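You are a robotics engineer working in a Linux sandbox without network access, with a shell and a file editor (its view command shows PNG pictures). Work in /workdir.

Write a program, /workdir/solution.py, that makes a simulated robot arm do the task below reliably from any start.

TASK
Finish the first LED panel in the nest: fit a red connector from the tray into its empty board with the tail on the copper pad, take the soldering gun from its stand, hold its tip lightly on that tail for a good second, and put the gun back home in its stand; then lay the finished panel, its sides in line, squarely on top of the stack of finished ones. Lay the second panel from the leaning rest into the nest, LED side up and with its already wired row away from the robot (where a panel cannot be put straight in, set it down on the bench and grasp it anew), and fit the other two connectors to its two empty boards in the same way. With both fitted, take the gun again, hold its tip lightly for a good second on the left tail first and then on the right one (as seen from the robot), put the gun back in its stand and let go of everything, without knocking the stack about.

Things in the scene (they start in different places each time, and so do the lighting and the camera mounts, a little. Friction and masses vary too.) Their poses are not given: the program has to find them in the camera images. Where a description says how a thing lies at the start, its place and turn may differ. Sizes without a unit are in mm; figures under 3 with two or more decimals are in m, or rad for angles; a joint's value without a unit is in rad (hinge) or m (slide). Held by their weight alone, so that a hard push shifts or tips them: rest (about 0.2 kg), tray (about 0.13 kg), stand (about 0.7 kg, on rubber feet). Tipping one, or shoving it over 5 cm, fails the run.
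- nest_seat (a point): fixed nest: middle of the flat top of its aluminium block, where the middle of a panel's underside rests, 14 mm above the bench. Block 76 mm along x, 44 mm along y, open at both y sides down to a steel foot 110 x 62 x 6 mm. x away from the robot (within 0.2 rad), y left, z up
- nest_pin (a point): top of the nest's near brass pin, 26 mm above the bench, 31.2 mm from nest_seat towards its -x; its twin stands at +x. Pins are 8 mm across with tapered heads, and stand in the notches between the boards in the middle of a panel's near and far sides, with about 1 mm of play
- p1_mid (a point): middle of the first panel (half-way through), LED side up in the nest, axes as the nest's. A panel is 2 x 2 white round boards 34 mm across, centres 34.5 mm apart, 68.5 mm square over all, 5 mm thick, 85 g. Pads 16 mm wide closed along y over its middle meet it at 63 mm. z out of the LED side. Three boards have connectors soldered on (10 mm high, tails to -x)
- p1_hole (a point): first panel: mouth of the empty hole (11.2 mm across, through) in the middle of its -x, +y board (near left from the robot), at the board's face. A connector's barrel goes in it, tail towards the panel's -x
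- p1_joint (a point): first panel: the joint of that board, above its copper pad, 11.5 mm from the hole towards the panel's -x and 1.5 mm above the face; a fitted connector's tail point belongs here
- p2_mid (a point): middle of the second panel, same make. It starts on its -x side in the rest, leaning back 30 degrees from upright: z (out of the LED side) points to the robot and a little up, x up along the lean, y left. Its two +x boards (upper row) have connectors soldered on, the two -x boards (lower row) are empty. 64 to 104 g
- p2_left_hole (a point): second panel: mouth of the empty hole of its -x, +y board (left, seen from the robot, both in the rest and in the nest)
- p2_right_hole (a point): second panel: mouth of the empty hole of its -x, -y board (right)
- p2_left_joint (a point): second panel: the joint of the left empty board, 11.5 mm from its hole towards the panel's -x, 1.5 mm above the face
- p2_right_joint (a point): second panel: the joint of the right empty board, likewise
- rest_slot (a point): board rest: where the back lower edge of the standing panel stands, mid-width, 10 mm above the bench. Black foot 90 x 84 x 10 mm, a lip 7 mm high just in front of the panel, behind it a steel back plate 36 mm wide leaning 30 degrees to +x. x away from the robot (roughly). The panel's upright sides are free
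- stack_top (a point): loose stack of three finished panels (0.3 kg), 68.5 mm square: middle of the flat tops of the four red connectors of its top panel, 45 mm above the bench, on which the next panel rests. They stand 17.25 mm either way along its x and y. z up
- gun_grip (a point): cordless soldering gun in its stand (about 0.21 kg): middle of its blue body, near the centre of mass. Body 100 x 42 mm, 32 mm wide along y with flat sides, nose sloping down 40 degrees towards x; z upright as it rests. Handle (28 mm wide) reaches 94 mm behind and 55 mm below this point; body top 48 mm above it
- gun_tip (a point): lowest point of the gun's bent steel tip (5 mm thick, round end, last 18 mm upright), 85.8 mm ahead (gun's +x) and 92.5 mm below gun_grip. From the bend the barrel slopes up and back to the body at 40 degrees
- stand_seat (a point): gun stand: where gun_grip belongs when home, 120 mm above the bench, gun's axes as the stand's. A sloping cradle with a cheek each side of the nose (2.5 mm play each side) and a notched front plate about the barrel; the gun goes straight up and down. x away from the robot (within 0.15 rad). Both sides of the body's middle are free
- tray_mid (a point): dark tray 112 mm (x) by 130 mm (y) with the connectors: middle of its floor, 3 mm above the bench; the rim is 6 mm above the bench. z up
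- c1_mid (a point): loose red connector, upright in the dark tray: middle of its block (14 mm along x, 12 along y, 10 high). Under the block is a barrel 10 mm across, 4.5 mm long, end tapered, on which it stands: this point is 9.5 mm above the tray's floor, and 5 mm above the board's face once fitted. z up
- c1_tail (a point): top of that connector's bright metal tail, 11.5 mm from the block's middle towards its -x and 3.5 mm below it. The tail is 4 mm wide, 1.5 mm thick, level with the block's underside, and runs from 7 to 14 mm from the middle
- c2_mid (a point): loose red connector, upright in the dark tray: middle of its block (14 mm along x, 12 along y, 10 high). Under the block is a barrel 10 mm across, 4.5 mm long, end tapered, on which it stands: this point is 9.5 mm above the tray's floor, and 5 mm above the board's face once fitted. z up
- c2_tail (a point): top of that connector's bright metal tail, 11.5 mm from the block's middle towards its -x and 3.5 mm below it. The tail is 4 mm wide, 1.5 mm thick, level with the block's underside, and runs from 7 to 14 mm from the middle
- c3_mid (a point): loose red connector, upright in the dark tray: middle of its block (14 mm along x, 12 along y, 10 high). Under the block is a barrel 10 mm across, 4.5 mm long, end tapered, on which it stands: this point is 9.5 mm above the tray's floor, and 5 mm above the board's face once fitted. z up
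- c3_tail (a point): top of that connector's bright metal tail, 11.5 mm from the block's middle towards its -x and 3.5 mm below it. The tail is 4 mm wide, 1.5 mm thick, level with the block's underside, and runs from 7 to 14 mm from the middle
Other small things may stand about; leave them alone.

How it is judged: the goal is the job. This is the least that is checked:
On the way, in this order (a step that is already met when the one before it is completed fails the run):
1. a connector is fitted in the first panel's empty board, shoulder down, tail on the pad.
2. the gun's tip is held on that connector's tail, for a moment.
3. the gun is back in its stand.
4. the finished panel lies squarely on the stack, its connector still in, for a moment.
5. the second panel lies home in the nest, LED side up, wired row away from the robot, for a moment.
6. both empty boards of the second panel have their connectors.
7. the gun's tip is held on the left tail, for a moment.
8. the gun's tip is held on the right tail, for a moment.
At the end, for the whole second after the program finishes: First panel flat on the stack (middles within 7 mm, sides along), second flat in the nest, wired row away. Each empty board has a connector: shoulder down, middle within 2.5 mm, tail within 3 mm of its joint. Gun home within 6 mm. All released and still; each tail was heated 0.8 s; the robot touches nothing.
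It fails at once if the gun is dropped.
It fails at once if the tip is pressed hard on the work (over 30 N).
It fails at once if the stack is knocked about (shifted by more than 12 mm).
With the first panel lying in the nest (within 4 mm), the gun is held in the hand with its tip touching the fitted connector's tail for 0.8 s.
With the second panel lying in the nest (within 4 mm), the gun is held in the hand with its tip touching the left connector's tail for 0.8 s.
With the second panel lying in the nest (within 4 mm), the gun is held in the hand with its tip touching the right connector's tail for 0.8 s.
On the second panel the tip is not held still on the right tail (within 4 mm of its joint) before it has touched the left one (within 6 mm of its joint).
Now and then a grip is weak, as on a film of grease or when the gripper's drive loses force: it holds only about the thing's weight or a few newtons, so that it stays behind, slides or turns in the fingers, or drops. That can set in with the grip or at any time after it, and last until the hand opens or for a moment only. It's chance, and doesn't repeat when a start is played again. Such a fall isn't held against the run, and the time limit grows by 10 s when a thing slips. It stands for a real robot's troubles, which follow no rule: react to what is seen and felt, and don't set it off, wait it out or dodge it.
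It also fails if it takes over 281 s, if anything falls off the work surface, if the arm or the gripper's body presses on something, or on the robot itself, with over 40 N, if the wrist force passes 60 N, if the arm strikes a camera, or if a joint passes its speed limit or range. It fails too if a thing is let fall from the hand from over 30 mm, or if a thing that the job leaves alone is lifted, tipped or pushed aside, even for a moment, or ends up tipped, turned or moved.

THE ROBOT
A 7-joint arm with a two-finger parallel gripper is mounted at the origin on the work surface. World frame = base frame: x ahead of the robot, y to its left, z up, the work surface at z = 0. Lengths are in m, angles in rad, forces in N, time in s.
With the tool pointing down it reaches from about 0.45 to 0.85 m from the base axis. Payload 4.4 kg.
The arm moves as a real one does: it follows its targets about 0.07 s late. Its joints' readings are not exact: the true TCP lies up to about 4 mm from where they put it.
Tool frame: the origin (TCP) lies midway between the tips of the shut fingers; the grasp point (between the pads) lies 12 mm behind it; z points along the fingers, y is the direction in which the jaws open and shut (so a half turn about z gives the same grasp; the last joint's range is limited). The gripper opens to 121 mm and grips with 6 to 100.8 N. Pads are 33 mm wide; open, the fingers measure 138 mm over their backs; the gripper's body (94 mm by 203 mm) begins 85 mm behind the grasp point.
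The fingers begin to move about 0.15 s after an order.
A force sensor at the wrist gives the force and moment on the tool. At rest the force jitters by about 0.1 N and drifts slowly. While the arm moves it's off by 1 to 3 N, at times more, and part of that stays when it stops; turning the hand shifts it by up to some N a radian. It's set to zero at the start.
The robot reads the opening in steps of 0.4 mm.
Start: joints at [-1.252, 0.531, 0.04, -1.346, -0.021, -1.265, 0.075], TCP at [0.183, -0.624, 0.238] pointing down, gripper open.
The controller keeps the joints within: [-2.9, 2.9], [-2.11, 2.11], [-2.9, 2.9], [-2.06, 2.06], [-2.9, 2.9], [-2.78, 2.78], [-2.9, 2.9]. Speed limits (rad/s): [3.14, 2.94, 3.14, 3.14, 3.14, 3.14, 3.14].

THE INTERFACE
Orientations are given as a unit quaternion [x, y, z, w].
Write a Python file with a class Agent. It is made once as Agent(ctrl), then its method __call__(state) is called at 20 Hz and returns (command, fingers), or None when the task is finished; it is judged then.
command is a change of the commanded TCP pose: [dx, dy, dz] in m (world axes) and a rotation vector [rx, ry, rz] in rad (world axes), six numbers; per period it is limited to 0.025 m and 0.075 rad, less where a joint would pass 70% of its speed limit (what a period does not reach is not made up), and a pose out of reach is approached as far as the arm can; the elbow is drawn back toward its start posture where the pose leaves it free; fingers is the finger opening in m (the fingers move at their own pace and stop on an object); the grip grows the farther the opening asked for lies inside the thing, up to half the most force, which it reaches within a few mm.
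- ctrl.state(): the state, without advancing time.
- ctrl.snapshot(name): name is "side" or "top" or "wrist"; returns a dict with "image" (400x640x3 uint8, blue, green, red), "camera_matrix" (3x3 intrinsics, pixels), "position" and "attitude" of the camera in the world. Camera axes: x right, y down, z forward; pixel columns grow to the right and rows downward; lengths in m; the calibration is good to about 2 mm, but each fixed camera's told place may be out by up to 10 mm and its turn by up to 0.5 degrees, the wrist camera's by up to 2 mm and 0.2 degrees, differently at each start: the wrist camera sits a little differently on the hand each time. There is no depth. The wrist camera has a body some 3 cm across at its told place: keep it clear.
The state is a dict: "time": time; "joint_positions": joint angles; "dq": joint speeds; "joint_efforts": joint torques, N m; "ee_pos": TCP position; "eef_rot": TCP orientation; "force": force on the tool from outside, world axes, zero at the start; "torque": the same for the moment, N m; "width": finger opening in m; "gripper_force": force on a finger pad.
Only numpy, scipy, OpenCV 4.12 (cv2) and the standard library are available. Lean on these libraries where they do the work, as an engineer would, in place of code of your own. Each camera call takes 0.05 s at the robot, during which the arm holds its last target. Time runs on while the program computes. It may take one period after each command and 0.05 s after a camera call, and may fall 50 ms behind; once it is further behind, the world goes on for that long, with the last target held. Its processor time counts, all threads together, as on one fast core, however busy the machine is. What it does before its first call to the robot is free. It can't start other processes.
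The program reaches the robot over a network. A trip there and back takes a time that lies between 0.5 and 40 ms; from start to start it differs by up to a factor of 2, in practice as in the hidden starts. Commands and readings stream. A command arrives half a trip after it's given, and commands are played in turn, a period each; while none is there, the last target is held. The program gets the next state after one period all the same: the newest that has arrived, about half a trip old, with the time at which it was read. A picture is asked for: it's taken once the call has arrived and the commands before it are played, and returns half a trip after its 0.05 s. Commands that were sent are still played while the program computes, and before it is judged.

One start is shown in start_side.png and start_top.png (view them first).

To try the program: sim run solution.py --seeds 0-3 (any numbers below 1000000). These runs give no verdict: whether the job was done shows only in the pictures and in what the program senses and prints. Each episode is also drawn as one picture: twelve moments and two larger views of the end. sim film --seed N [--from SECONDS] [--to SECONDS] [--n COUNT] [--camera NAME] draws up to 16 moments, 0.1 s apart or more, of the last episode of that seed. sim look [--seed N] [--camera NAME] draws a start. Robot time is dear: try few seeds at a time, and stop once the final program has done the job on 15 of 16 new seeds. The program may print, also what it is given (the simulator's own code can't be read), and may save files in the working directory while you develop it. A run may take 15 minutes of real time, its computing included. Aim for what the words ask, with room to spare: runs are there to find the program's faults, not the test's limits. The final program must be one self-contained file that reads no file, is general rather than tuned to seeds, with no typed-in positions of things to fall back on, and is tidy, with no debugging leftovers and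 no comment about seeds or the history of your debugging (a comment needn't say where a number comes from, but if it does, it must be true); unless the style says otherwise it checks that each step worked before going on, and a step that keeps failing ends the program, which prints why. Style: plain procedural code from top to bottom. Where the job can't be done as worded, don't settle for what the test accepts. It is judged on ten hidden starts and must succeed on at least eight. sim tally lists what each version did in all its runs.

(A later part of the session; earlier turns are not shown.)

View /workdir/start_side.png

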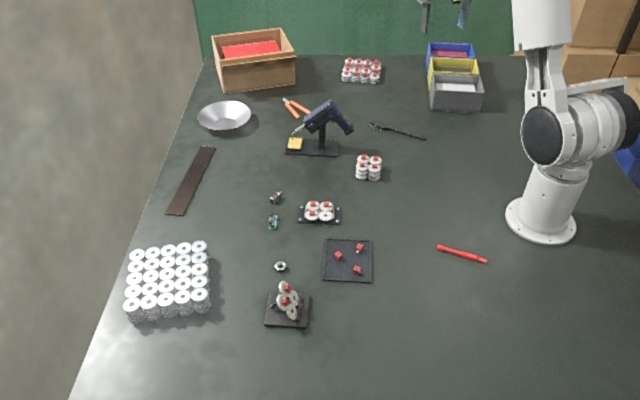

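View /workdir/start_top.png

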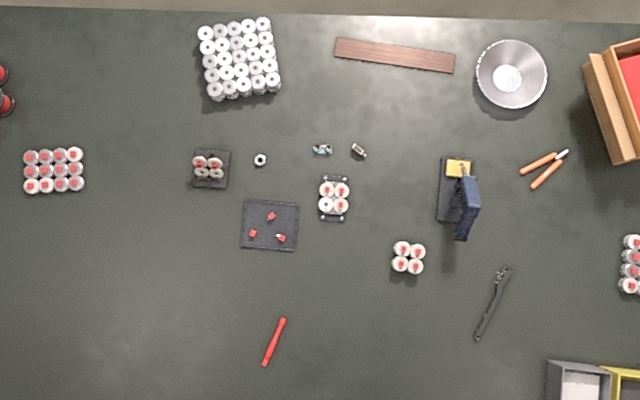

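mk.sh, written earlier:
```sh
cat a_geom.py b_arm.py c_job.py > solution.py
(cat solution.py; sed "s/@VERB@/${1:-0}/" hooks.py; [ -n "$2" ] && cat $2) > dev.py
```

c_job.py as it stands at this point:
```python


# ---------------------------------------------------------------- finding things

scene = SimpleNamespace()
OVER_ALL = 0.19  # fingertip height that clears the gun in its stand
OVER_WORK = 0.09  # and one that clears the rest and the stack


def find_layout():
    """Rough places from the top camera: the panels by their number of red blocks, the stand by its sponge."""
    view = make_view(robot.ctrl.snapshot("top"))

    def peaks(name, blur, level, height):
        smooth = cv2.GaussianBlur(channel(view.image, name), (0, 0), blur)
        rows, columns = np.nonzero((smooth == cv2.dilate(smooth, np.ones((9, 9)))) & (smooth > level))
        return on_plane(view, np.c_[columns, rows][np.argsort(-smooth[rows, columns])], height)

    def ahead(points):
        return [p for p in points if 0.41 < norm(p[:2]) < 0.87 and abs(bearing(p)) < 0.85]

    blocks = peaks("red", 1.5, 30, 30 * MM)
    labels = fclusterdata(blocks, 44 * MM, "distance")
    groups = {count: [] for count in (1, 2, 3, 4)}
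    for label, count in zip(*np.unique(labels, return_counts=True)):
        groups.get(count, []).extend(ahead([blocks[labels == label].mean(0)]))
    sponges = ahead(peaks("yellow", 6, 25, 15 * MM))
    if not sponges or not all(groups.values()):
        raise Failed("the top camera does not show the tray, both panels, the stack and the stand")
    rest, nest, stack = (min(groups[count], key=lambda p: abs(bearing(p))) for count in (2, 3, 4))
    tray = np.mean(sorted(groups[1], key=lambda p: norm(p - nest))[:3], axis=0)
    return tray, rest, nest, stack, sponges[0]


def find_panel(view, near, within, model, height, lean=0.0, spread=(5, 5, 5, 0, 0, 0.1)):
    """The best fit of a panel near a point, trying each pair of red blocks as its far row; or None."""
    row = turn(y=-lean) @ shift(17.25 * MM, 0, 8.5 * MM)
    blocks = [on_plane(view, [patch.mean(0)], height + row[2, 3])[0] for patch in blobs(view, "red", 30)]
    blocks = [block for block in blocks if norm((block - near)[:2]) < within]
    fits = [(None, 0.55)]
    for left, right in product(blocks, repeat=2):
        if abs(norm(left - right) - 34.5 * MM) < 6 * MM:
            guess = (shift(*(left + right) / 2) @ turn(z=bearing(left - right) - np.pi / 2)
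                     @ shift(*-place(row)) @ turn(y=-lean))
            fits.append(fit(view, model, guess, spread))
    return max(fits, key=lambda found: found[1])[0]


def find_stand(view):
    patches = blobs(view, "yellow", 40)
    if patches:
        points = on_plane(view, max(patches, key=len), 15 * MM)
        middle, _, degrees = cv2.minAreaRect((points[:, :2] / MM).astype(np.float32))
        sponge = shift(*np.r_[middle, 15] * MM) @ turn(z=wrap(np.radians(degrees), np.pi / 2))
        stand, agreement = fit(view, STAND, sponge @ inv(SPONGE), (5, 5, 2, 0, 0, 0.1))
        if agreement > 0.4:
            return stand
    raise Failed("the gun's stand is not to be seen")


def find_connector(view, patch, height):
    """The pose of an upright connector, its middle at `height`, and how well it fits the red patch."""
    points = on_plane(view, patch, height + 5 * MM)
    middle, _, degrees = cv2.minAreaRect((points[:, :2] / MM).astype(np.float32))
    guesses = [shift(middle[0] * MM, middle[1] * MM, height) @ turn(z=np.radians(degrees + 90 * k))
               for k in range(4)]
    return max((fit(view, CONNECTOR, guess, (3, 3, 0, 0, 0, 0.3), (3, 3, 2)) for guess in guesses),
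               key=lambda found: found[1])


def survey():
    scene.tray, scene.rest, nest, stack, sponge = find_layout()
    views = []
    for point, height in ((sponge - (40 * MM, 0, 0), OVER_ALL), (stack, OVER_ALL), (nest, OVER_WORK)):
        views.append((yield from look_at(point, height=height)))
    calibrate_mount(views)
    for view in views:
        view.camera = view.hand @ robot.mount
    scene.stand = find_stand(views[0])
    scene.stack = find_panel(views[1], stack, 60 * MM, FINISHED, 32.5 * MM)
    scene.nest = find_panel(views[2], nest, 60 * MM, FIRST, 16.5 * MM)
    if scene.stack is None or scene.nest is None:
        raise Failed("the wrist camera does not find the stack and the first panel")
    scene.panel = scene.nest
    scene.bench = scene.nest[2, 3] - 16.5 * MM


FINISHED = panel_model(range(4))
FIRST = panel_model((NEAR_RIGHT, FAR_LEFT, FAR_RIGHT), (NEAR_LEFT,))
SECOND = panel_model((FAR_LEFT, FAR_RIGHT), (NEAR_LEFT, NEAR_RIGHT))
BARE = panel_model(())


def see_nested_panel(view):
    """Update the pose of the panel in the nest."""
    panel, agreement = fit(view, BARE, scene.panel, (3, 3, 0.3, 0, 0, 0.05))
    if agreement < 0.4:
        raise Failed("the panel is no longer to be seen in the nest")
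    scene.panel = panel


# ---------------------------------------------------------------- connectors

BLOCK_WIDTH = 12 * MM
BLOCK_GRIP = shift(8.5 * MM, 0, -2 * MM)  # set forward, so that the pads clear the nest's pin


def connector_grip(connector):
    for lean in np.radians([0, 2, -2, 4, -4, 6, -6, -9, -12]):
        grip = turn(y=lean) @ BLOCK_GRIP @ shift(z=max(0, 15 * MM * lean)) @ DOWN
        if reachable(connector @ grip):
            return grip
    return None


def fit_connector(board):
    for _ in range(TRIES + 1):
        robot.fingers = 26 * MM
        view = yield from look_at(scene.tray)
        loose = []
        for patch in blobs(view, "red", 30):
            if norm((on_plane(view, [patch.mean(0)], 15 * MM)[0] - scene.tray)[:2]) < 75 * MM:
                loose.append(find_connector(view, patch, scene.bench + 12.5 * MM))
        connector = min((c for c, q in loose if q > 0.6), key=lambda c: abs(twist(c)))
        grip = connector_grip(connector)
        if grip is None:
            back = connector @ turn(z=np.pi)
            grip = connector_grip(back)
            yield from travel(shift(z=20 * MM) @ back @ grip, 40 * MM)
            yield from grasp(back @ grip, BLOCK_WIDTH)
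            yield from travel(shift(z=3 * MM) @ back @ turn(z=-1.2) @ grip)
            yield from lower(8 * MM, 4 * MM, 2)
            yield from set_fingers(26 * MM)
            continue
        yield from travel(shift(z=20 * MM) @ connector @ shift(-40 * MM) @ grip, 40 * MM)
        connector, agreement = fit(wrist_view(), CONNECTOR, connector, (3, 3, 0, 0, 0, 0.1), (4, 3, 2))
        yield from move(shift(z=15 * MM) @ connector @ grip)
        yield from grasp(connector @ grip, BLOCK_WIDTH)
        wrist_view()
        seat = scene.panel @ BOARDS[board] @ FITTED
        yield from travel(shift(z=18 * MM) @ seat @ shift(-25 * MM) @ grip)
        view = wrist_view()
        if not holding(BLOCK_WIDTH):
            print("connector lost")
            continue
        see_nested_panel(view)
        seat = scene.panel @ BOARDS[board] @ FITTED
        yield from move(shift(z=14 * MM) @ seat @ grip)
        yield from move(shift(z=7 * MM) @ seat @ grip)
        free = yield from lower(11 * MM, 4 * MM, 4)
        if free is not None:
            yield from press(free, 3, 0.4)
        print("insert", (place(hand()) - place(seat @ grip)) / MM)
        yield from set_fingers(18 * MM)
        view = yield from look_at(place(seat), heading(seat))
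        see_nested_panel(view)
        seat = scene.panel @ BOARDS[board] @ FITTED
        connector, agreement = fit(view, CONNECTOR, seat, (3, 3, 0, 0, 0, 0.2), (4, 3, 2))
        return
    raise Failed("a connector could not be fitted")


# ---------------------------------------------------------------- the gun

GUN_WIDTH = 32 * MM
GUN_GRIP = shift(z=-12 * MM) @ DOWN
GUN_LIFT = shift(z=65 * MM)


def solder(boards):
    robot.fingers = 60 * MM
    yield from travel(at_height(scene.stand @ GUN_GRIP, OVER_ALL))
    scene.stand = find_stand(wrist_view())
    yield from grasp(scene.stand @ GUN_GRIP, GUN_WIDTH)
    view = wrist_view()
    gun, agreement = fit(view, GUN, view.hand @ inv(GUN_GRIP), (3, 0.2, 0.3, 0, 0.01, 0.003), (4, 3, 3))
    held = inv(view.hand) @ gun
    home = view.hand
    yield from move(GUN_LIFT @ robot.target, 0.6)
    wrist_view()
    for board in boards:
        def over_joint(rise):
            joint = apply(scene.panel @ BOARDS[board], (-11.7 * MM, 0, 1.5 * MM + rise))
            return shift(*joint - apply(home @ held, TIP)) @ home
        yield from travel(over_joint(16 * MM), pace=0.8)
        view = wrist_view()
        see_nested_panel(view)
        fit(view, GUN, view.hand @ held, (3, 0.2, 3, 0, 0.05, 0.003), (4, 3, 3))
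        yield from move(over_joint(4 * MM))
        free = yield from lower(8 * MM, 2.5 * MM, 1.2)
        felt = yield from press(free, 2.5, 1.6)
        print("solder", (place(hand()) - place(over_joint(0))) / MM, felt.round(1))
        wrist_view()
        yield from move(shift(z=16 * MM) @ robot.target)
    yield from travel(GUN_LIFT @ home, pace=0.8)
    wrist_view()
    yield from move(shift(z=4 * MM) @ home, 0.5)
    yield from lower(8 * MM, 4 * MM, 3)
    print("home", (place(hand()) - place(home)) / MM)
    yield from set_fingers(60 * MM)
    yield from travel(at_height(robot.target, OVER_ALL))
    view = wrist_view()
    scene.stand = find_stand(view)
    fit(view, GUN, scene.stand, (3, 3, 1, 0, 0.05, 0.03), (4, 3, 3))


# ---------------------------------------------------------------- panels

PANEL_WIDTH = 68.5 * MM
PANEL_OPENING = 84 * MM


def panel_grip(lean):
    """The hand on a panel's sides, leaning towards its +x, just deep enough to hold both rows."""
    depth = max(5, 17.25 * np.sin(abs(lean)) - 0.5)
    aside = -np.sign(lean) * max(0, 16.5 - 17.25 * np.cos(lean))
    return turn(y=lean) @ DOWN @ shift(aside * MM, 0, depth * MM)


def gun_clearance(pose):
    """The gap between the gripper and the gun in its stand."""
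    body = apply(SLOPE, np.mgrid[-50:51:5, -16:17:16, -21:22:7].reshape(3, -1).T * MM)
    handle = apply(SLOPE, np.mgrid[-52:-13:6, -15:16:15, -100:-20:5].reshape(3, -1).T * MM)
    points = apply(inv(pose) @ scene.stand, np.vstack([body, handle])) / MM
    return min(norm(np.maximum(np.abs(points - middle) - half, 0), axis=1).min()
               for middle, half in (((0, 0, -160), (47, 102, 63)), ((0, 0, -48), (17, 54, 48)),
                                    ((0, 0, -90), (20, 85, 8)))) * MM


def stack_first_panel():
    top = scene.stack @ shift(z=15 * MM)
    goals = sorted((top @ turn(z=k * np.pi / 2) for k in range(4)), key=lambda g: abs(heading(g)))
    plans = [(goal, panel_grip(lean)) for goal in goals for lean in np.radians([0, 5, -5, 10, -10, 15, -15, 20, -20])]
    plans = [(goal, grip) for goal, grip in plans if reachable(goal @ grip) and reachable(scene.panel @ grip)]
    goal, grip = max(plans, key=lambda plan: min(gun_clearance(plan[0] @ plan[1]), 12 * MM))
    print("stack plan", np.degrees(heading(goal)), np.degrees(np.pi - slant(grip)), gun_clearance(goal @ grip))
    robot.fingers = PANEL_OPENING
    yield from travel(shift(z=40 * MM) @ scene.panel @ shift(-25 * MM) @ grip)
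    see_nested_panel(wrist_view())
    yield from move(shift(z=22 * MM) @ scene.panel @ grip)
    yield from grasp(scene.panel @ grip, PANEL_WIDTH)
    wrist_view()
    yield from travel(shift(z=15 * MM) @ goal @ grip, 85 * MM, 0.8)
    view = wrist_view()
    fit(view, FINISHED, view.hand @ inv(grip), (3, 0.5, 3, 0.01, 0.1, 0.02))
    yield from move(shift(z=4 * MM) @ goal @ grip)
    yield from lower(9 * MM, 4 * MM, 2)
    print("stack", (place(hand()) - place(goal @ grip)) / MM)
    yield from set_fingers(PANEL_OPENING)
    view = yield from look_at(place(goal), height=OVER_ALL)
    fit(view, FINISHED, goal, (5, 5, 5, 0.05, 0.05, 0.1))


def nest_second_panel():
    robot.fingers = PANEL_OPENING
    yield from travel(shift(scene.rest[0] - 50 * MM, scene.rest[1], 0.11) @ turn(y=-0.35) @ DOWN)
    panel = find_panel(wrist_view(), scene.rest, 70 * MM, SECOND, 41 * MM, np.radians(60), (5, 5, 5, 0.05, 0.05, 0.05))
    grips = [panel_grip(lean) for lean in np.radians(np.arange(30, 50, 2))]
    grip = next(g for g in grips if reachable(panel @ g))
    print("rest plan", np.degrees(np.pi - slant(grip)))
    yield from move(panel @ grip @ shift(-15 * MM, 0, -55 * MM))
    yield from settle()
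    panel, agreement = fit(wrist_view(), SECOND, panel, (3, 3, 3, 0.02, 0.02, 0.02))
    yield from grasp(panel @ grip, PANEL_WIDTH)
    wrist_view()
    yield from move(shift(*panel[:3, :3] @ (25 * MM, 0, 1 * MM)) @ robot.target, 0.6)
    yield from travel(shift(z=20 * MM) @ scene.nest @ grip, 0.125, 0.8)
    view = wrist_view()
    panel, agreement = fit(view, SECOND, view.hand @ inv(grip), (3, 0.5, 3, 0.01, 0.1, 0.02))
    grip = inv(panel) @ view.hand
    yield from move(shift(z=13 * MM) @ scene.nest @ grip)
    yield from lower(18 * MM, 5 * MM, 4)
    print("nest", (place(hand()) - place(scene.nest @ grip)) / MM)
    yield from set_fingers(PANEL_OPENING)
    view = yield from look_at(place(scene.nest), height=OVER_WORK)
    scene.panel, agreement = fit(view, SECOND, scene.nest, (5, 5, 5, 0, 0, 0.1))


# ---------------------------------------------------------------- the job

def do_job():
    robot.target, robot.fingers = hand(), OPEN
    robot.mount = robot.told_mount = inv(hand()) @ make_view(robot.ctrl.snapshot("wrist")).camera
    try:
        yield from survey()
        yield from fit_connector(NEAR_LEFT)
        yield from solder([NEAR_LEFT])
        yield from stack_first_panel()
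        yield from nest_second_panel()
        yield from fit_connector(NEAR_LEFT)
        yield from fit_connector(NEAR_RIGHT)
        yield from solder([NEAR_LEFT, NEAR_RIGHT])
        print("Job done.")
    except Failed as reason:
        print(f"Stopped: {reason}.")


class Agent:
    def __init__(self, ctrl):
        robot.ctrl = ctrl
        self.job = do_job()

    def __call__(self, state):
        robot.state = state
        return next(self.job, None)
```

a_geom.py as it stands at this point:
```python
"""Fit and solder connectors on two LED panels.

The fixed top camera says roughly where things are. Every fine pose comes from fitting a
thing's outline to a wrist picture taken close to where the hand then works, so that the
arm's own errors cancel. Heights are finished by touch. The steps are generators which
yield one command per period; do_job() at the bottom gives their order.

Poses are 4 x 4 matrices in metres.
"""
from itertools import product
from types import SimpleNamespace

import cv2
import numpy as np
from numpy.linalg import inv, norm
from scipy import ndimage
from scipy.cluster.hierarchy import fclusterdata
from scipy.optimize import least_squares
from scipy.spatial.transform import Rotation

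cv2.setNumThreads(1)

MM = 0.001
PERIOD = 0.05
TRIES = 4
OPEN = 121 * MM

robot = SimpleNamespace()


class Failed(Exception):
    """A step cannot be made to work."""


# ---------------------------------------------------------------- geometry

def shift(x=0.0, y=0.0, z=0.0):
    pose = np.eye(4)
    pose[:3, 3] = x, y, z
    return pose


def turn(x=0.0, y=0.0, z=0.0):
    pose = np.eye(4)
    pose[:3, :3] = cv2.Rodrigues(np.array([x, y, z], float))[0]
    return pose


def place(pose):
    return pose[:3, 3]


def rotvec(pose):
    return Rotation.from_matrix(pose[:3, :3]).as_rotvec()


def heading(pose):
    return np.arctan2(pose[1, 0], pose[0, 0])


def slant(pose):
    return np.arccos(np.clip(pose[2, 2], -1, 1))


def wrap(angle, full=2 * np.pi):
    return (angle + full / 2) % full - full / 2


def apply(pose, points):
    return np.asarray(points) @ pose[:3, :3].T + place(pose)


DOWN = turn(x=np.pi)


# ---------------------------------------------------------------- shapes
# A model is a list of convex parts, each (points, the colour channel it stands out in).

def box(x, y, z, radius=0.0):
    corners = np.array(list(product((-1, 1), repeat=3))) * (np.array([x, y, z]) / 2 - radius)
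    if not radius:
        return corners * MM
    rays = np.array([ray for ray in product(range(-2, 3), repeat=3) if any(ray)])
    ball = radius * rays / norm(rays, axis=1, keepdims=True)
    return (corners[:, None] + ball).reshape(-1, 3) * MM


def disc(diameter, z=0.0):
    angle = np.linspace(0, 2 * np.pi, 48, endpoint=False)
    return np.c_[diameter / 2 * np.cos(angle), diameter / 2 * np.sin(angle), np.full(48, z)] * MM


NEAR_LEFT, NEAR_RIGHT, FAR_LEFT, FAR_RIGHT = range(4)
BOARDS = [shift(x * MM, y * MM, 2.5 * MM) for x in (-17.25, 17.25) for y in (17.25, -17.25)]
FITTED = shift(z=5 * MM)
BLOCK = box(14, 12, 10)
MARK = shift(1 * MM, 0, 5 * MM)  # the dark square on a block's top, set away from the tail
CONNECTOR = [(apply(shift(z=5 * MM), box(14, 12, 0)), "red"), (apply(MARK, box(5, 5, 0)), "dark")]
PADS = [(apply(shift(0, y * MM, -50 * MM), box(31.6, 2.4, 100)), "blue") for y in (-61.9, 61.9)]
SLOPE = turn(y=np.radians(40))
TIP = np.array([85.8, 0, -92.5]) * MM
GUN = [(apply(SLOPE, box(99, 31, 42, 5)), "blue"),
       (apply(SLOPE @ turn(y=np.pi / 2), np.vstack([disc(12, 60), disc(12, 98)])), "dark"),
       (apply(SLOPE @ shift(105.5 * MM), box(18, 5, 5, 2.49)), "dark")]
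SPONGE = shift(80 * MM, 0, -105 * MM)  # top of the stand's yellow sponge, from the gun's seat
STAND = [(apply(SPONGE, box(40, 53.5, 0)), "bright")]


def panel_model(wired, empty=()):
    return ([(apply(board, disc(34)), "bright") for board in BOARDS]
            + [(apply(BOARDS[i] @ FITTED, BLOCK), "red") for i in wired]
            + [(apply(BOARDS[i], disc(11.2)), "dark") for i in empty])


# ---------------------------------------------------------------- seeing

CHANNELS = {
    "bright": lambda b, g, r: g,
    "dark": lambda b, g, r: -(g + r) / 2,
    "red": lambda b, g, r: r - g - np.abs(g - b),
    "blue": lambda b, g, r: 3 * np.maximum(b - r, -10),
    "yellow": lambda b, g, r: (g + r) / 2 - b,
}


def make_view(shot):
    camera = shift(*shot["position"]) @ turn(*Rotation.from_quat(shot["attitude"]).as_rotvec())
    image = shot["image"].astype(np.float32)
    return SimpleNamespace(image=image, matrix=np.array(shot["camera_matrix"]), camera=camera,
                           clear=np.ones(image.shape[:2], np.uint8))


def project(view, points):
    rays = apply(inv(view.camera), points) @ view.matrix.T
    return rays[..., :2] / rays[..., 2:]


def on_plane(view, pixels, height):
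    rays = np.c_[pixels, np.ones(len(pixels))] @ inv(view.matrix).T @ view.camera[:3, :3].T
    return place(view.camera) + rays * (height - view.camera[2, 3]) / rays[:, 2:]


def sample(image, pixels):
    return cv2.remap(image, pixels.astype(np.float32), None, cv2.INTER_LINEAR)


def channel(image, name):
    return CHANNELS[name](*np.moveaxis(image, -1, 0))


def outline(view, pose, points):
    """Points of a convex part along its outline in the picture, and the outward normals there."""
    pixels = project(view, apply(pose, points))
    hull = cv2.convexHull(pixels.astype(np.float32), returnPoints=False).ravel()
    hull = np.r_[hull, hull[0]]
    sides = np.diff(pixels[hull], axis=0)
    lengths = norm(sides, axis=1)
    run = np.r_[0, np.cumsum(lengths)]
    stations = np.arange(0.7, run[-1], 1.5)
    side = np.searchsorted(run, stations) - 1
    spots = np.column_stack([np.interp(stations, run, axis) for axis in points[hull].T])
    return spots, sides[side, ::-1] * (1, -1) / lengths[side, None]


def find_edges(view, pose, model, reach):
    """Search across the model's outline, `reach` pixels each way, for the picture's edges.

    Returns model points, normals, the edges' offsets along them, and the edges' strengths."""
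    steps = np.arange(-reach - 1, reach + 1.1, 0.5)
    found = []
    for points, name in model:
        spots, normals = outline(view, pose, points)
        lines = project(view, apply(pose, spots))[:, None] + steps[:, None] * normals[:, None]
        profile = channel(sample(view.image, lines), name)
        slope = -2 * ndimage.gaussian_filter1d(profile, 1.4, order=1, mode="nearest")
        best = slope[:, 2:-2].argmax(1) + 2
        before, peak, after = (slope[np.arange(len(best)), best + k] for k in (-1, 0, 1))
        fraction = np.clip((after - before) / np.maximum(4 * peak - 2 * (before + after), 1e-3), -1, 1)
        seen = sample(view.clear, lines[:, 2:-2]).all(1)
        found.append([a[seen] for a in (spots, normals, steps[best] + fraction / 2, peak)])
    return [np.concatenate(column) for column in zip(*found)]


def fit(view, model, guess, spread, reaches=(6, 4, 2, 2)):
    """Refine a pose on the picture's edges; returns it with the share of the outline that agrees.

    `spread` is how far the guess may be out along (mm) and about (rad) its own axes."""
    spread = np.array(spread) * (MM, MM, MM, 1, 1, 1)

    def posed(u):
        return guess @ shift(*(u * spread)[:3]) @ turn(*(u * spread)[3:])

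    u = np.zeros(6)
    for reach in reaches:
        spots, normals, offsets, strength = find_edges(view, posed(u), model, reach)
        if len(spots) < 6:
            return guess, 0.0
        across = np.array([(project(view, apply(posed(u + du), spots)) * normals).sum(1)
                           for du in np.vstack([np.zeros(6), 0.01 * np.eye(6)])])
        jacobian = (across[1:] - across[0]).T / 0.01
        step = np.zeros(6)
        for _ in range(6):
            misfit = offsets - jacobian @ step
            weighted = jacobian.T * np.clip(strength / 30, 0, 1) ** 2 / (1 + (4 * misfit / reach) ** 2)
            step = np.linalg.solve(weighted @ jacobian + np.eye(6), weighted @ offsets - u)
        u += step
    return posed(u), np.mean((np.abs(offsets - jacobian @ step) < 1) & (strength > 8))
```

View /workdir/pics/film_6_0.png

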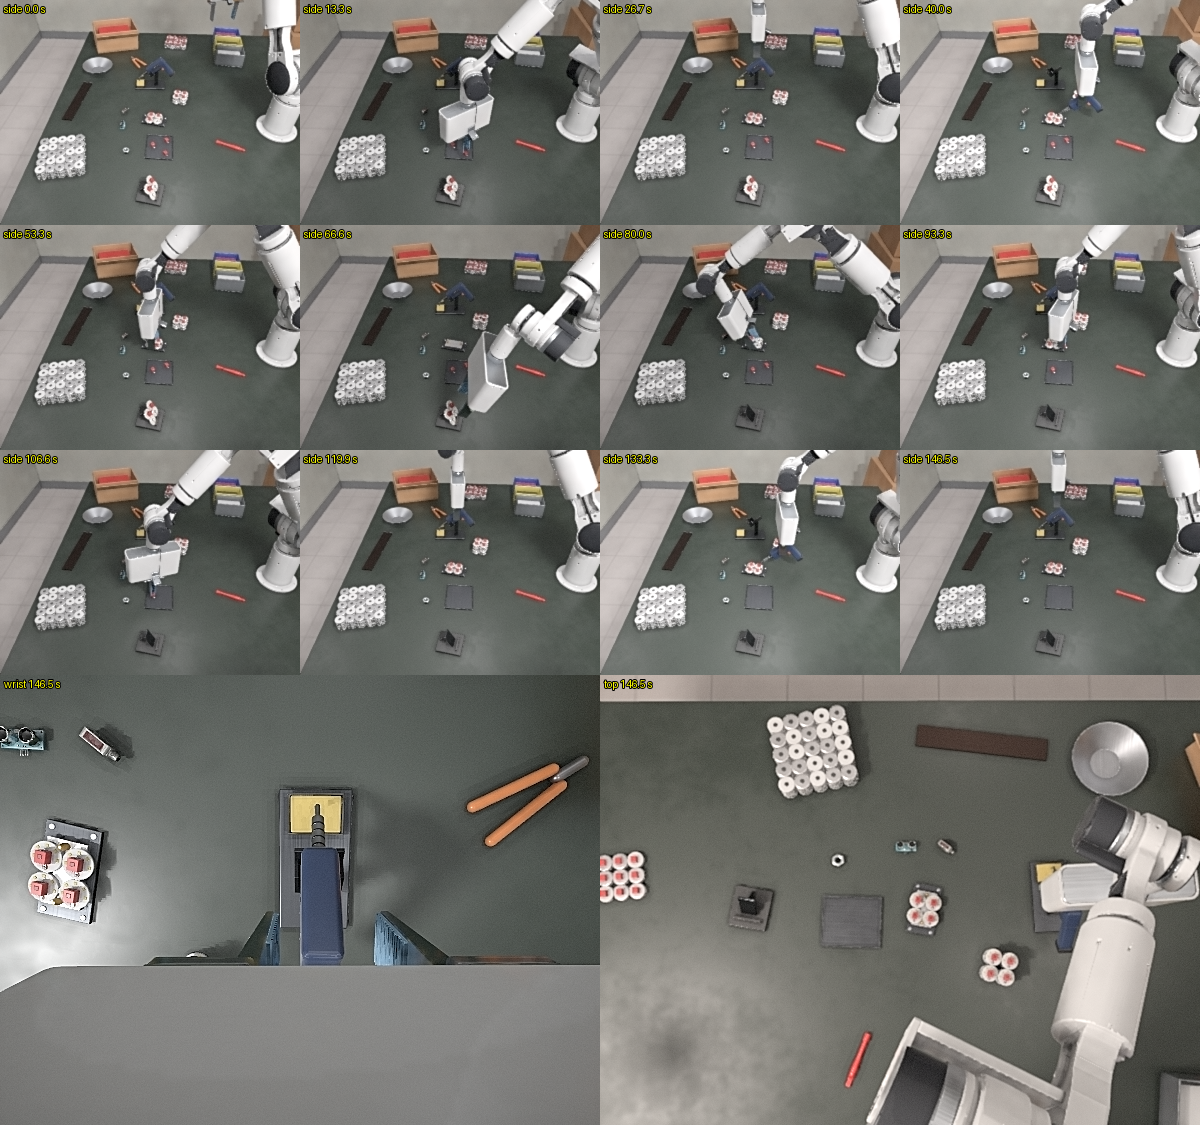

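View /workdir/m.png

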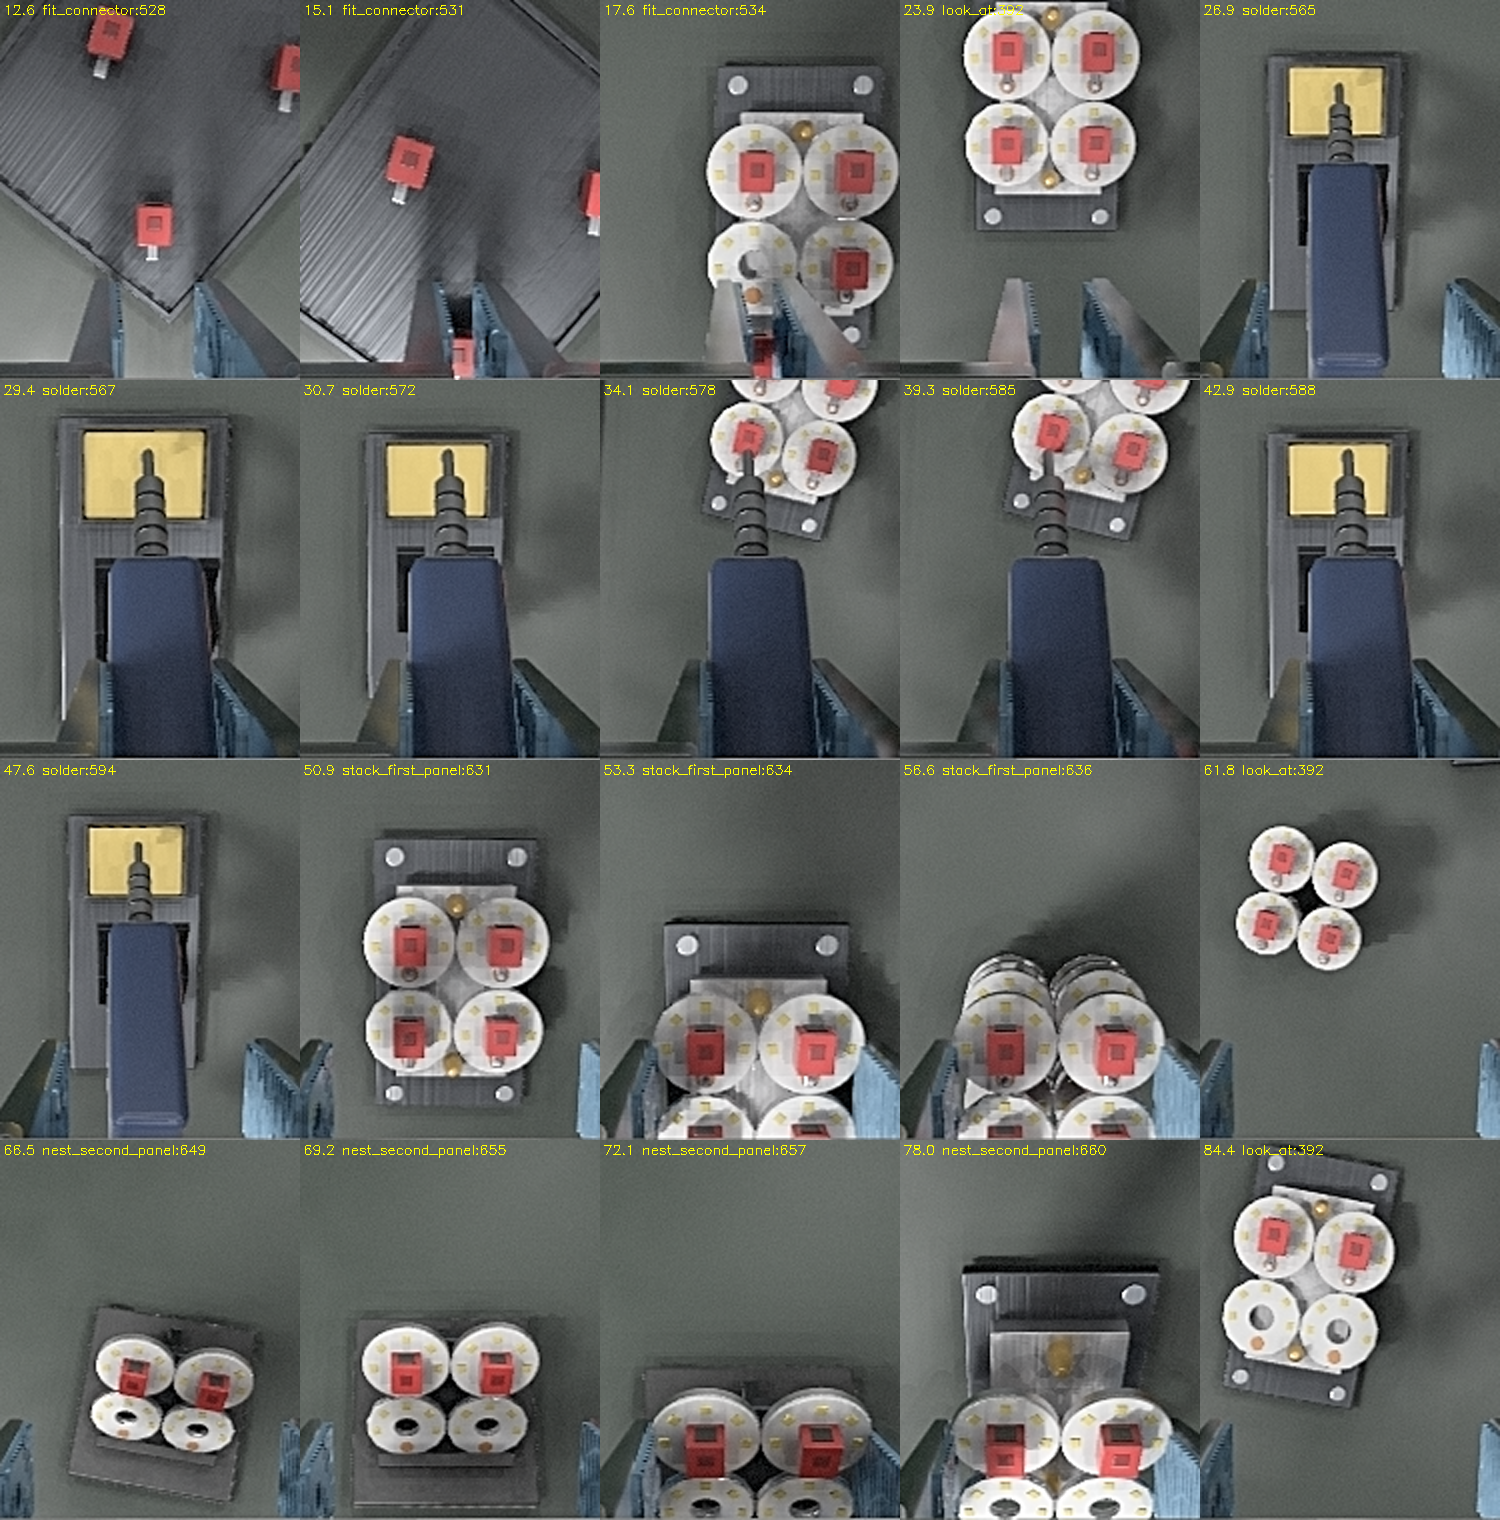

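```bash
cd /workdir; sed -i 's/^PANEL_WIDTH = 68.5 \* MM/PANEL_WIDTH = 67 * MM/' c_job.py; sed -i 's/shift(80 \* MM, 0, -105 \* MM)/shift(79.5 * MM, 0, -106 * MM)/' a_geom.py
cat > x_probe.py <<'E'
# on the first tail only: also touch the bare board beside it, to compare heights
_press = press
_done = []
def press(free, push, seconds):
    felt = yield from _press(free, push, seconds)
    if seconds > 1 and not _done:
        _done.append(1); z0 = hand()[2, 3]; T = robot.target
        for dx, dy in ((0, 7), (0, 1.5), (0, -1.5), (-1.8, 0)):
            yield from move(shift(z=3 * MM) @ robot.target)
            yield from move(shift(*scene.panel[:3, :3] @ (dx * MM, dy * MM, 2 * MM)) @ T)
            f = yield from lower(6 * MM, 2.5 * MM, 1.2)
            yield from _press(f, push, 0.8)
            print("probe", dx, dy, round((hand()[2, 3] - z0) / MM, 2))
    return felt
E
sh mk.sh 1 x_probe.py; time (sim run dev.py --seeds 25,14,35,10 > out.txt); cat out.txt
```

```text
seed 25: ran (27.76 s, 0.13 s of it while the program computed)
  peaks (forces smoothed over 0.04 s; joint_speed as a share of its limit): {'wrist_N': 20.43, 'joint_speed': 0.58}
  printed:
    8.1 calibrate_mount:239 q=1.00 d=[-0.53 -0.56  0.02] [0. 0. 0.]
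    8.1 find_stand:447 q=0.72 d=[-1.23 -0.52 -0.36] [0.   0.   0.38]
    18.1 grasp w=11.3 F=50.4 q=[ 0.39  0.58  0.02 -2.    0.15 -0.74 -2.71]
    Traceback (most recent call last):
      File "/workdir/dev.py", line 724, in __call__
        out = _Agent.__call__(self, state)
      File "/workdir/dev.py", line 697, in __call__
        return next(self.job, None)
      File "/workdir/dev.py", line 678, in do_job
        yield from fit_connector(NEAR_LEFT)
      File "/workdir/dev.py", line 521, in fit_connector
        yield from travel(shift(z=20 * MM) @ back @ grip, 40 * MM)
                          ~~~~~~~~~~~~~~~~~~~~~~~~^~~~~~
    ValueError: matmul: Input operand 1 does not have enough dimensions (has 0, gufunc core with signature (n?,k),(k,m?)->(n?,m?) requires 1)
    
    d/log_4064_1957_264.pkl
seed 14: ran (153.06 s, 0.23 s of it while the program computed)
  peaks (forces smoothed over 0.04 s; joint_speed as a share of its limit): {'wrist_N': 7.58, 'joint_speed': 0.48}
  printed:
    8.5 calibrate_mount:239 q=0.97 d=[-0.49  1.08 -0.13] [0. 0. 0.]
    8.5 find_stand:447 q=0.73 d=[-1.35  0.31  0.42] [0.   0.   0.14]
    14.1 fit_connector:528 q=0.94 d=[-0.98 -0.01  0.  ] [0.   0.   0.42]
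    16.8 grasp w=11.3 F=50.4 q=[ 0.33  0.63 -0.01 -1.87  0.01 -0.64 -1.11]
    19.3 see_nested_panel:488 q=0.98 d=[ 0.09 -0.82  0.14] [0.   0.   0.01]
    insert [ 0.01 -0.03 -0.45]
    24.9 see_nested_panel:488 q=0.97 d=[-0.34  0.82 -0.05] [ 0.    0.   -0.02]
    24.9 fit_connector:550 q=0.99 d=[-0.48  0.29  0.  ] [0.   0.   0.22]
    27.9 find_stand:447 q=0.75 d=[-0.79  0.86  0.4 ] [ 0.    0.   -0.25]
    30.3 grasp w=31.8 F=50.4 q=[-0.41  0.66 -0.02 -1.47  0.01 -1.01 -0.42]
    30.3 solder:568 q=0.56 d=[-0.11  0.1  -0.07] [0.   0.17 0.1 ]
    34.6 see_nested_panel:488 q=0.89 d=[ 0.24  0.62 -0.03] [0.   0.   0.08]
    34.6 solder:580 q=0.57 d=[-0.47 -0.04 -3.34] [ 0.  -1.3 -0. ]
    probe 0 7 -1.54
    probe 0 1.5 -0.17
    probe 0 -1.5 -0.15
    probe -1.8 0 -0.12
    solder [-1.99 -0.16  0.93] [1.4 1.7 2.1 2.1 2.1 2.3 2.2 2.3 2.4 2.4 2.6 2.6 2.7 2.8 2.9 2.8 2.8 3.  3.  2.9 3.  2.9 2.9 2.9 3.  3.  2.9 2.9 2.9 2.6 2.5 2.4]
    home [ 0.02 -0.05 -0.01]
    58.4 find_stand:447 q=0.74 d=[-0.74  0.62  0.64] [ 0.    0.   -0.09]
    58.4 solder:596 q=0.64 d=[-0.28 -0.23 -0.64] [-0.    0.02  0.41]
    stack plan -3.4726091775143297 4.999999999999995 0.04763641607653059
    61.0 see_nested_panel:488 q=0.99 d=[ 0.12 -0.95  0.12] [ 0.    0.   -0.04]
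    63.9 grasp w=66.3 F=50.0 q=[-0.02  0.71 -0.01 -1.69 -0.01 -0.82 -0.17]
    67.2 stack_first_panel:637 q=0.87 d=[0.2  0.3  0.16] [-0.01  0.62 -0.07]
    stack [ 0.05  0.22 -1.79]
    73.0 stack_first_panel:643 q=0.97 d=[ 0.4   1.68 -0.77] [-0.61 -0.75 -0.12]
    rest plan 29.999999999999993
    78.9 nest_second_panel:655 q=0.69 d=[-0.52 -0.62 -0.95] [-0.08  0.   -0.  ]
    81.3 grasp w=66.3 F=49.9 q=[ 0.94  0.81 -0.43 -1.8  -0.15 -0.25  0.97]
    87.2 nest_second_panel:661 q=0.76 d=[0.19 0.28 1.  ] [-0.04  1.81 -0.17]
    nest [-0.85 -0.76 10.08]
    92.2 nest_second_panel:668 q=0.97 d=[ 1.89 -0.31 -0.13] [0.   0.   0.79]
    96.5 fit_connector:528 q=0.99 d=[0.85 0.16 0.  ] [ 0.    0.   -0.11]
    98.6 grasp w=11.3 F=50.4 q=[ 0.45  0.64 -0.26 -1.94  0.27 -0.6   1.02]
    100.8 see_nested_panel:488 q=0.96 d=[ 0.06 -0.47  0.06] [0.   0.   0.06]
    insert [ 0.02 -0.04  0.08]
    106.7 see_nested_panel:488 q=0.96 d=[-0.38  0.58 -0.02] [ 0.    0.   -0.13]
    106.7 fit_connector:550 q=0.99 d=[-0.33  0.44  0.  ] [0.  0.  0.5]
    112.8 fit_connector:528 q=0.99 d=[-1.03  0.17  0.  ] [ 0.    0.   -0.29]
    115.4 grasp w=11.3 F=50.4 q=[ 0.44  0.59 -0.02 -1.97  0.02 -0.58 -1.56]
    118.4 see_nested_panel:488 q=0.97 d=[-0.03 -0.83  0.1 ] [ 0.    0.   -0.14]
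    insert [ 0.06 -0.01 -0.38]
    124.0 see_nested_panel:488 q=0.96 d=[-0.19  0.87 -0.01] [0.   0.   0.16]
    124.0 fit_connector:550 q=0.99 d=[-0.64  0.3   0.  ] [0.   0.   0.54]
    126.9 find_stand:447 q=0.75 d=[-1.52 -0.58  0.46] [0.   0.   0.54]
    129.3 grasp w=31.8 F=50.3 q=[-0.41  0.66 -0.01 -1.47  0.01 -1.01 -0.43]
    129.3 solder:568 q=0.52 d=[ 0.37  0.09 -0.07] [0.   0.02 0.11]
    133.5 see_nested_panel:488 q=0.93 d=[ 0.46  0.53 -0.04] [ 0.    0.   -0.06]
    133.5 solder:580 q=0.59 d=[-0.62 -0.05 -3.25] [-0.   -1.45  0.01]
    solder [-0.22  0.02  1.24] [1.5 2.  2.3 2.3 2.3 2.2 2.5 2.5 2.7 2.8 2.7 2.8 2.7 2.7 2.9 3.  3.  3.1 3.2 3.1 3.2 2.9 3.  3.  2.9 3.  2.9 2.7 2.5 2.5 2.6 2.4]
    139.2 see_nested_panel:488 q=0.96 d=[-0.19  0.04  0.  ] [ 0.    0.   -0.05]
    139.2 solder:580 q=0.57 d=[-0.69 -0.06 -3.54] [-0.   -1.82 -0.01]
    solder [ 0.01 -0.08  1.26] [1.4 1.7 2.  1.9 1.9 2.  1.9 2.  1.9 2.  2.3 2.3 2.5 2.5 2.5 2.5 2.5 2.5 2.6 2.6 2.6 2.6 2.5 2.5 2.4 2.6 2.5 2.6 2.5 2.5 2.5 2.5]
    home [ 0.06 -0.   -0.01]
    151.6 find_stand:447 q=0.75 d=[-1.68  0.31  0.45] [0.   0.   0.07]
    151.6 solder:596 q=0.61 d=[-0.01  0.27 -0.6 ] [-0.   -0.18 -0.17]
    Job done.
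    d/log_4968_1388_1515.pkl
seed 35: ran (135.81 s, 0.2 s of it while the program computed)
  peaks (forces smoothed over 0.04 s; joint_speed as a share of its limit): {'wrist_N': 21.75, 'joint_speed': 0.7}
  printed:
    9.0 calibrate_mount:239 q=0.82 d=[-0.72  0.95  1.41] [0. 0. 0.]
    9.0 find_stand:447 q=0.70 d=[-1.87  2.36  0.47] [ 0.   0.  -1.2]
    14.7 fit_connector:528 q=0.99 d=[-0.52 -1.32  0.  ] [ 0.    0.   -1.21]
    16.9 grasp w=11.3 F=50.4 q=[ 0.6   0.61 -0.14 -1.96  0.15 -0.58 -0.26]
    19.1 see_nested_panel:488 q=0.91 d=[ 0.35 -0.71  0.06] [0.   0.   0.01]
    insert [ 0.03 -0.01 -0.17]
    24.7 see_nested_panel:488 q=0.95 d=[-0.76  0.87 -0.14] [0.   0.   0.07]
    24.7 fit_connector:550 q=0.96 d=[-0.16  0.2   0.  ] [0.   0.   0.01]
    27.9 find_stand:447 q=0.75 d=[-0.5  -0.26 -0.22] [0.   0.   0.62]
    30.2 grasp w=31.8 F=50.1 q=[-0.3   0.65 -0.03 -1.5   0.02 -0.99 -0.31]
    30.2 solder:568 q=0.58 d=[-0.05  0.13 -0.05] [0.   0.17 0.01]
    34.8 see_nested_panel:488 q=0.98 d=[0.17 0.73 0.01] [ 0.    0.   -0.03]
    34.8 solder:580 q=0.73 d=[-0.57 -0.09 -3.92] [-0.   -0.69 -0.08]
    probe 0 7 -1.44
    probe 0 1.5 -0.04
    probe 0 -1.5 -0.75
    probe -1.8 0 -1.38
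    solder [-1.75 -0.29 -0.05] [1.6 1.9 2.2 2.3 2.3 2.2 2.3 2.2 2.2 2.3 2.4 2.5 2.6 2.5 2.6 2.7 2.6 2.7 2.7 2.7 2.7 2.7 2.6 2.7 2.6 2.7 2.6 2.6 2.6 2.7 2.6 2.6]
    home [-0.02  0.01 -0.06]
    61.5 find_stand:447 q=0.75 d=[-1.28  1.07  0.35] [ 0.    0.   -0.52]
    61.5 solder:596 q=0.52 d=[ 0.04 -0.66 -0.65] [-0.   -0.17 -0.13]
    stack plan -12.688945786084764 10.000000000000014 0.06738710159539725
    64.4 see_nested_panel:488 q=0.81 d=[ 0.11 -0.97  0.12] [0.   0.   0.02]
    67.3 grasp w=66.3 F=50.0 q=[ 0.15  0.74  0.01 -1.64 -0.02 -0.93 -0.02]
    70.8 stack_first_panel:637 q=0.81 d=[ 0.16  0.29 -3.34] [ 0.21  1.39 -0.  ]
    stack [-0.23 -0.19  0.52]
    75.5 stack_first_panel:643 q=0.96 d=[ 0.18  1.27 -1.32] [-0.66  0.27  0.04]
    rest plan 29.999999999999993
    81.5 nest_second_panel:655 q=0.83 d=[-0.24 -0.61 -1.11] [-0.06  0.18  0.03]
    83.8 grasp w=66.3 F=21.1 q=[ 1.09  0.82 -0.46 -1.82 -0.24 -0.28  1.18]
    89.8 nest_second_panel:661 q=0.67 d=[ 2.22  0.24 -2.29] [0.05 1.91 0.16]
    nest [-0.11 -0.06  0.3 ]
    97.0 nest_second_panel:668 q=0.99 d=[ 0.08  0.56 -0.21] [0.   0.   0.04]
    106.2 grasp w=11.3 F=50.4 q=[ 0.76  0.66 -0.28 -1.98  0.09 -0.71  2.52]
    127.4 grasp w=11.3 F=50.4 q=[ 0.45  0.6  -0.08 -1.98  0.21 -0.76 -2.81]
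    Traceback (most recent call last):
      File "/workdir/dev.py", line 724, in __call__
        out = _Agent.__call__(self, state)
      File "/workdir/dev.py", line 697, in __call__
        return next(self.job, None)
      File "/workdir/dev.py", line 682, in do_job
        yield from fit_connector(NEAR_LEFT)
      File "/workdir/dev.py", line 521, in fit_connector
        yield from travel(shift(z=20 * MM) @ back @ grip, 40 * MM)
                          ~~~~~~~~~~~~~~~~~~~~~~~~^~~~~~
    ValueError: matmul: Input operand 1 does not have enough dimensions (has 0, gufunc core with signature (n?,k),(k,m?)->(n?,m?) requires 1)
    
    d/log_4225_1976_1343.pkl
seed 10: ran (162.56 s, 0.25 s of it while the program computed)
  peaks (forces smoothed over 0.04 s; joint_speed as a share of its limit): {'wrist_N': 6.74, 'joint_speed': 0.6}
  printed:
    8.1 calibrate_mount:239 q=0.73 d=[-1.89 -1.23  1.02] [0. 0. 0.]
    8.1 find_stand:447 q=0.72 d=[-1.14 -0.29 -0.51] [0.   0.   0.29]
    14.0 fit_connector:528 q=1.00 d=[0.46 0.12 0.  ] [0.   0.   0.07]
    16.3 grasp w=11.3 F=50.4 q=[ 0.78  0.62 -0.24 -1.97  0.22 -0.6  -0.65]
    18.7 see_nested_panel:488 q=0.92 d=[ 0.8  -0.83  0.1 ] [ 0.    0.   -0.02]
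    insert [ 0.08 -0.01 -0.25]
    24.3 see_nested_panel:488 q=0.98 d=[-0.58  0.57 -0.13] [ 0.  0. -0.]
    24.3 fit_connector:550 q=1.00 d=[-0.01 -0.37  0.  ] [ 0.    0.   -0.24]
    27.3 find_stand:447 q=0.76 d=[-1.49 -0.31  0.54] [0.   0.   0.42]
    29.8 grasp w=31.8 F=50.2 q=[-0.28  0.57 -0.04 -1.65  0.03 -0.92 -0.5 ]
    29.8 solder:568 q=0.79 d=[ 0.64 -0.11 -0.02] [ 0.    0.22 -0.21]
    33.9 see_nested_panel:488 q=0.97 d=[-0.41  0.96  0.01] [0.   0.   0.13]
    33.9 solder:580 q=0.79 d=[-0.65 -0.12 -2.47] [ 0.   -0.49 -0.08]
    probe 0 7 -1.38
    probe 0 1.5 0.06
    probe 0 -1.5 0.08
    probe -1.8 0 0.14
    solder [-1.76  0.56  1.68] [1.5 2.1 2.5 2.6 2.5 2.5 2.5 2.6 2.6 2.8 2.8 2.8 2.8 2.8 2.9 2.8 2.9 2.9 2.9 3.  2.8 3.  2.9 2.8 2.9 2.8 2.9 3.  2.8 3.  2.9 2.9]
    home [ 0.02 -0.02  0.04]
    59.1 find_stand:447 q=0.73 d=[-1.13 -0.04 -1.06] [0.   0.   0.23]
    59.1 solder:596 q=0.75 d=[ 0.07  0.5  -0.4 ] [ 0.    0.38 -0.59]
    stack plan -67.33274621882506 0.0 0.05524934182658113
    62.2 see_nested_panel:488 q=0.93 d=[ 0.65 -1.32  0.04] [ 0.    0.   -0.09]
    65.3 grasp w=66.3 F=50.2 q=[ 0.14  0.66 -0.05 -1.81  0.05 -0.67  0.19]
    68.9 stack_first_panel:637 q=0.86 d=[-0.04 -0.37 -0.04] [-0.03  2.51  0.09]
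    stack [-0.    0.04 -1.88]
    74.6 stack_first_panel:643 q=0.98 d=[-1.3   1.1  -0.94] [-0.92 -0.43  0.03]
    rest plan 29.999999999999993
    80.3 nest_second_panel:655 q=0.85 d=[-0.39 -0.68 -0.64] [-0.1  -0.05  0.06]
    82.7 grasp w=66.3 F=50.0 q=[ 1.08  0.81 -0.43 -1.81 -0.19 -0.23  1.  ]
    88.7 nest_second_panel:661 q=0.78 d=[-1.09 -0.21 -0.83] [-0.06  0.75 -0.14]
    nest [-0.05 -0.    0.12]
    95.4 nest_second_panel:668 q=0.97 d=[-0.37  0.22 -0.38] [0.  0.  0.1]
    102.2 fit_connector:528 q=1.00 d=[ 2.25 -0.47  0.  ] [ 0.    0.   -1.38]
    104.9 grasp w=11.3 F=50.4 q=[ 0.71  0.65 -0.27 -1.97  0.12 -0.68  2.45]
    108.1 see_nested_panel:488 q=0.94 d=[ 0.54 -0.8   0.17] [ 0.    0.   -0.02]
    insert [ 0.29 -0.07  0.04]
    113.9 see_nested_panel:488 q=0.97 d=[-0.34  0.56 -0.09] [ 0.    0.   -0.02]
    113.9 fit_connector:550 q=1.00 d=[-0.05 -0.06  0.  ] [ 0.    0.   -0.24]
    120.8 fit_connector:528 q=0.97 d=[1.93 0.55 0.  ] [ 0.    0.   -0.24]
    123.8 grasp w=11.3 F=50.4 q=[ 0.62  0.63 -0.21 -1.93  0.22 -0.6   2.35]
    126.9 see_nested_panel:488 q=0.93 d=[-0.2  -0.11  0.17] [0.  0.  0.1]
    insert [ 0.29 -0.03 -0.21]
    132.8 see_nested_panel:488 q=0.99 d=[-0.34  0.22 -0.02] [ 0.    0.   -0.22]
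    132.8 fit_connector:550 q=1.00 d=[-0.07 -0.04  0.  ] [0.   0.   0.05]
    135.5 find_stand:447 q=0.75 d=[-1.11  0.14 -1.07] [ 0.    0.   -0.02]
    138.1 grasp w=31.8 F=50.2 q=[-0.29  0.57 -0.03 -1.66  0.02 -0.92 -0.49]
    138.1 solder:568 q=0.80 d=[ 0.22 -0.16  0.03] [-0.    0.01 -0.23]
    142.2 see_nested_panel:488 q=0.98 d=[0.04 0.79 0.02] [0.   0.   0.06]
    142.2 solder:580 q=0.78 d=[-0.26 -0.13 -1.72] [-0.   -0.31 -0.06]
    solder [-0.17 -0.06  0.33] [1.9 2.1 2.4 2.5 2.6 2.5 2.5 2.5 2.7 2.7 2.9 2.9 2.8 2.8 2.9 2.9 2.7 2.8 2.8 2.9 2.8 2.8 2.8 2.7 2.8 2.8 2.7 2.8 2.7 2.8 2.8 2.7]
    148.3 see_nested_panel:488 q=0.98 d=[-0.32  0.01  0.01] [ 0.    0.   -0.03]
    148.3 solder:580 q=0.65 d=[-0.77 -0.09 -1.65] [-0.   -0.6  -0.06]
    solder [-0.01 -0.01  0.41] [1.4 1.8 2.1 2.3 2.3 2.3 2.3 2.4 2.4 2.4 2.3 2.4 2.5 2.6 2.7 2.7 2.6 2.7 2.8 2.7 2.7 2.6 2.7 2.8 2.7 2.7 2.8 2.6 2.8 2.7 2.7 2.7]
    home [-0.01 -0.04  0.05]
    161.1 find_stand:447 q=0.77 d=[-1.28  0.94 -0.07] [ 0.    0.   -0.41]
    161.1 solder:596 q=0.72 d=[-0.07 -0.9  -0.4 ] [-0.    0.15  0.14]
    Job done.
    d/log_4348_1979_1610.pkl
seed 10 drawn, picture: /workdir/pics/film_10_10.png
seed 14 drawn, picture: /workdir/pics/film_10_14.png
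seed 25 drawn, picture: /workdir/pics/film_10_25.png
seed 35 drawn, picture: /workdir/pics/film_10_35.png
4 run

real	3m52.561s
user	0m0.028s
sys	0m0.004s
```

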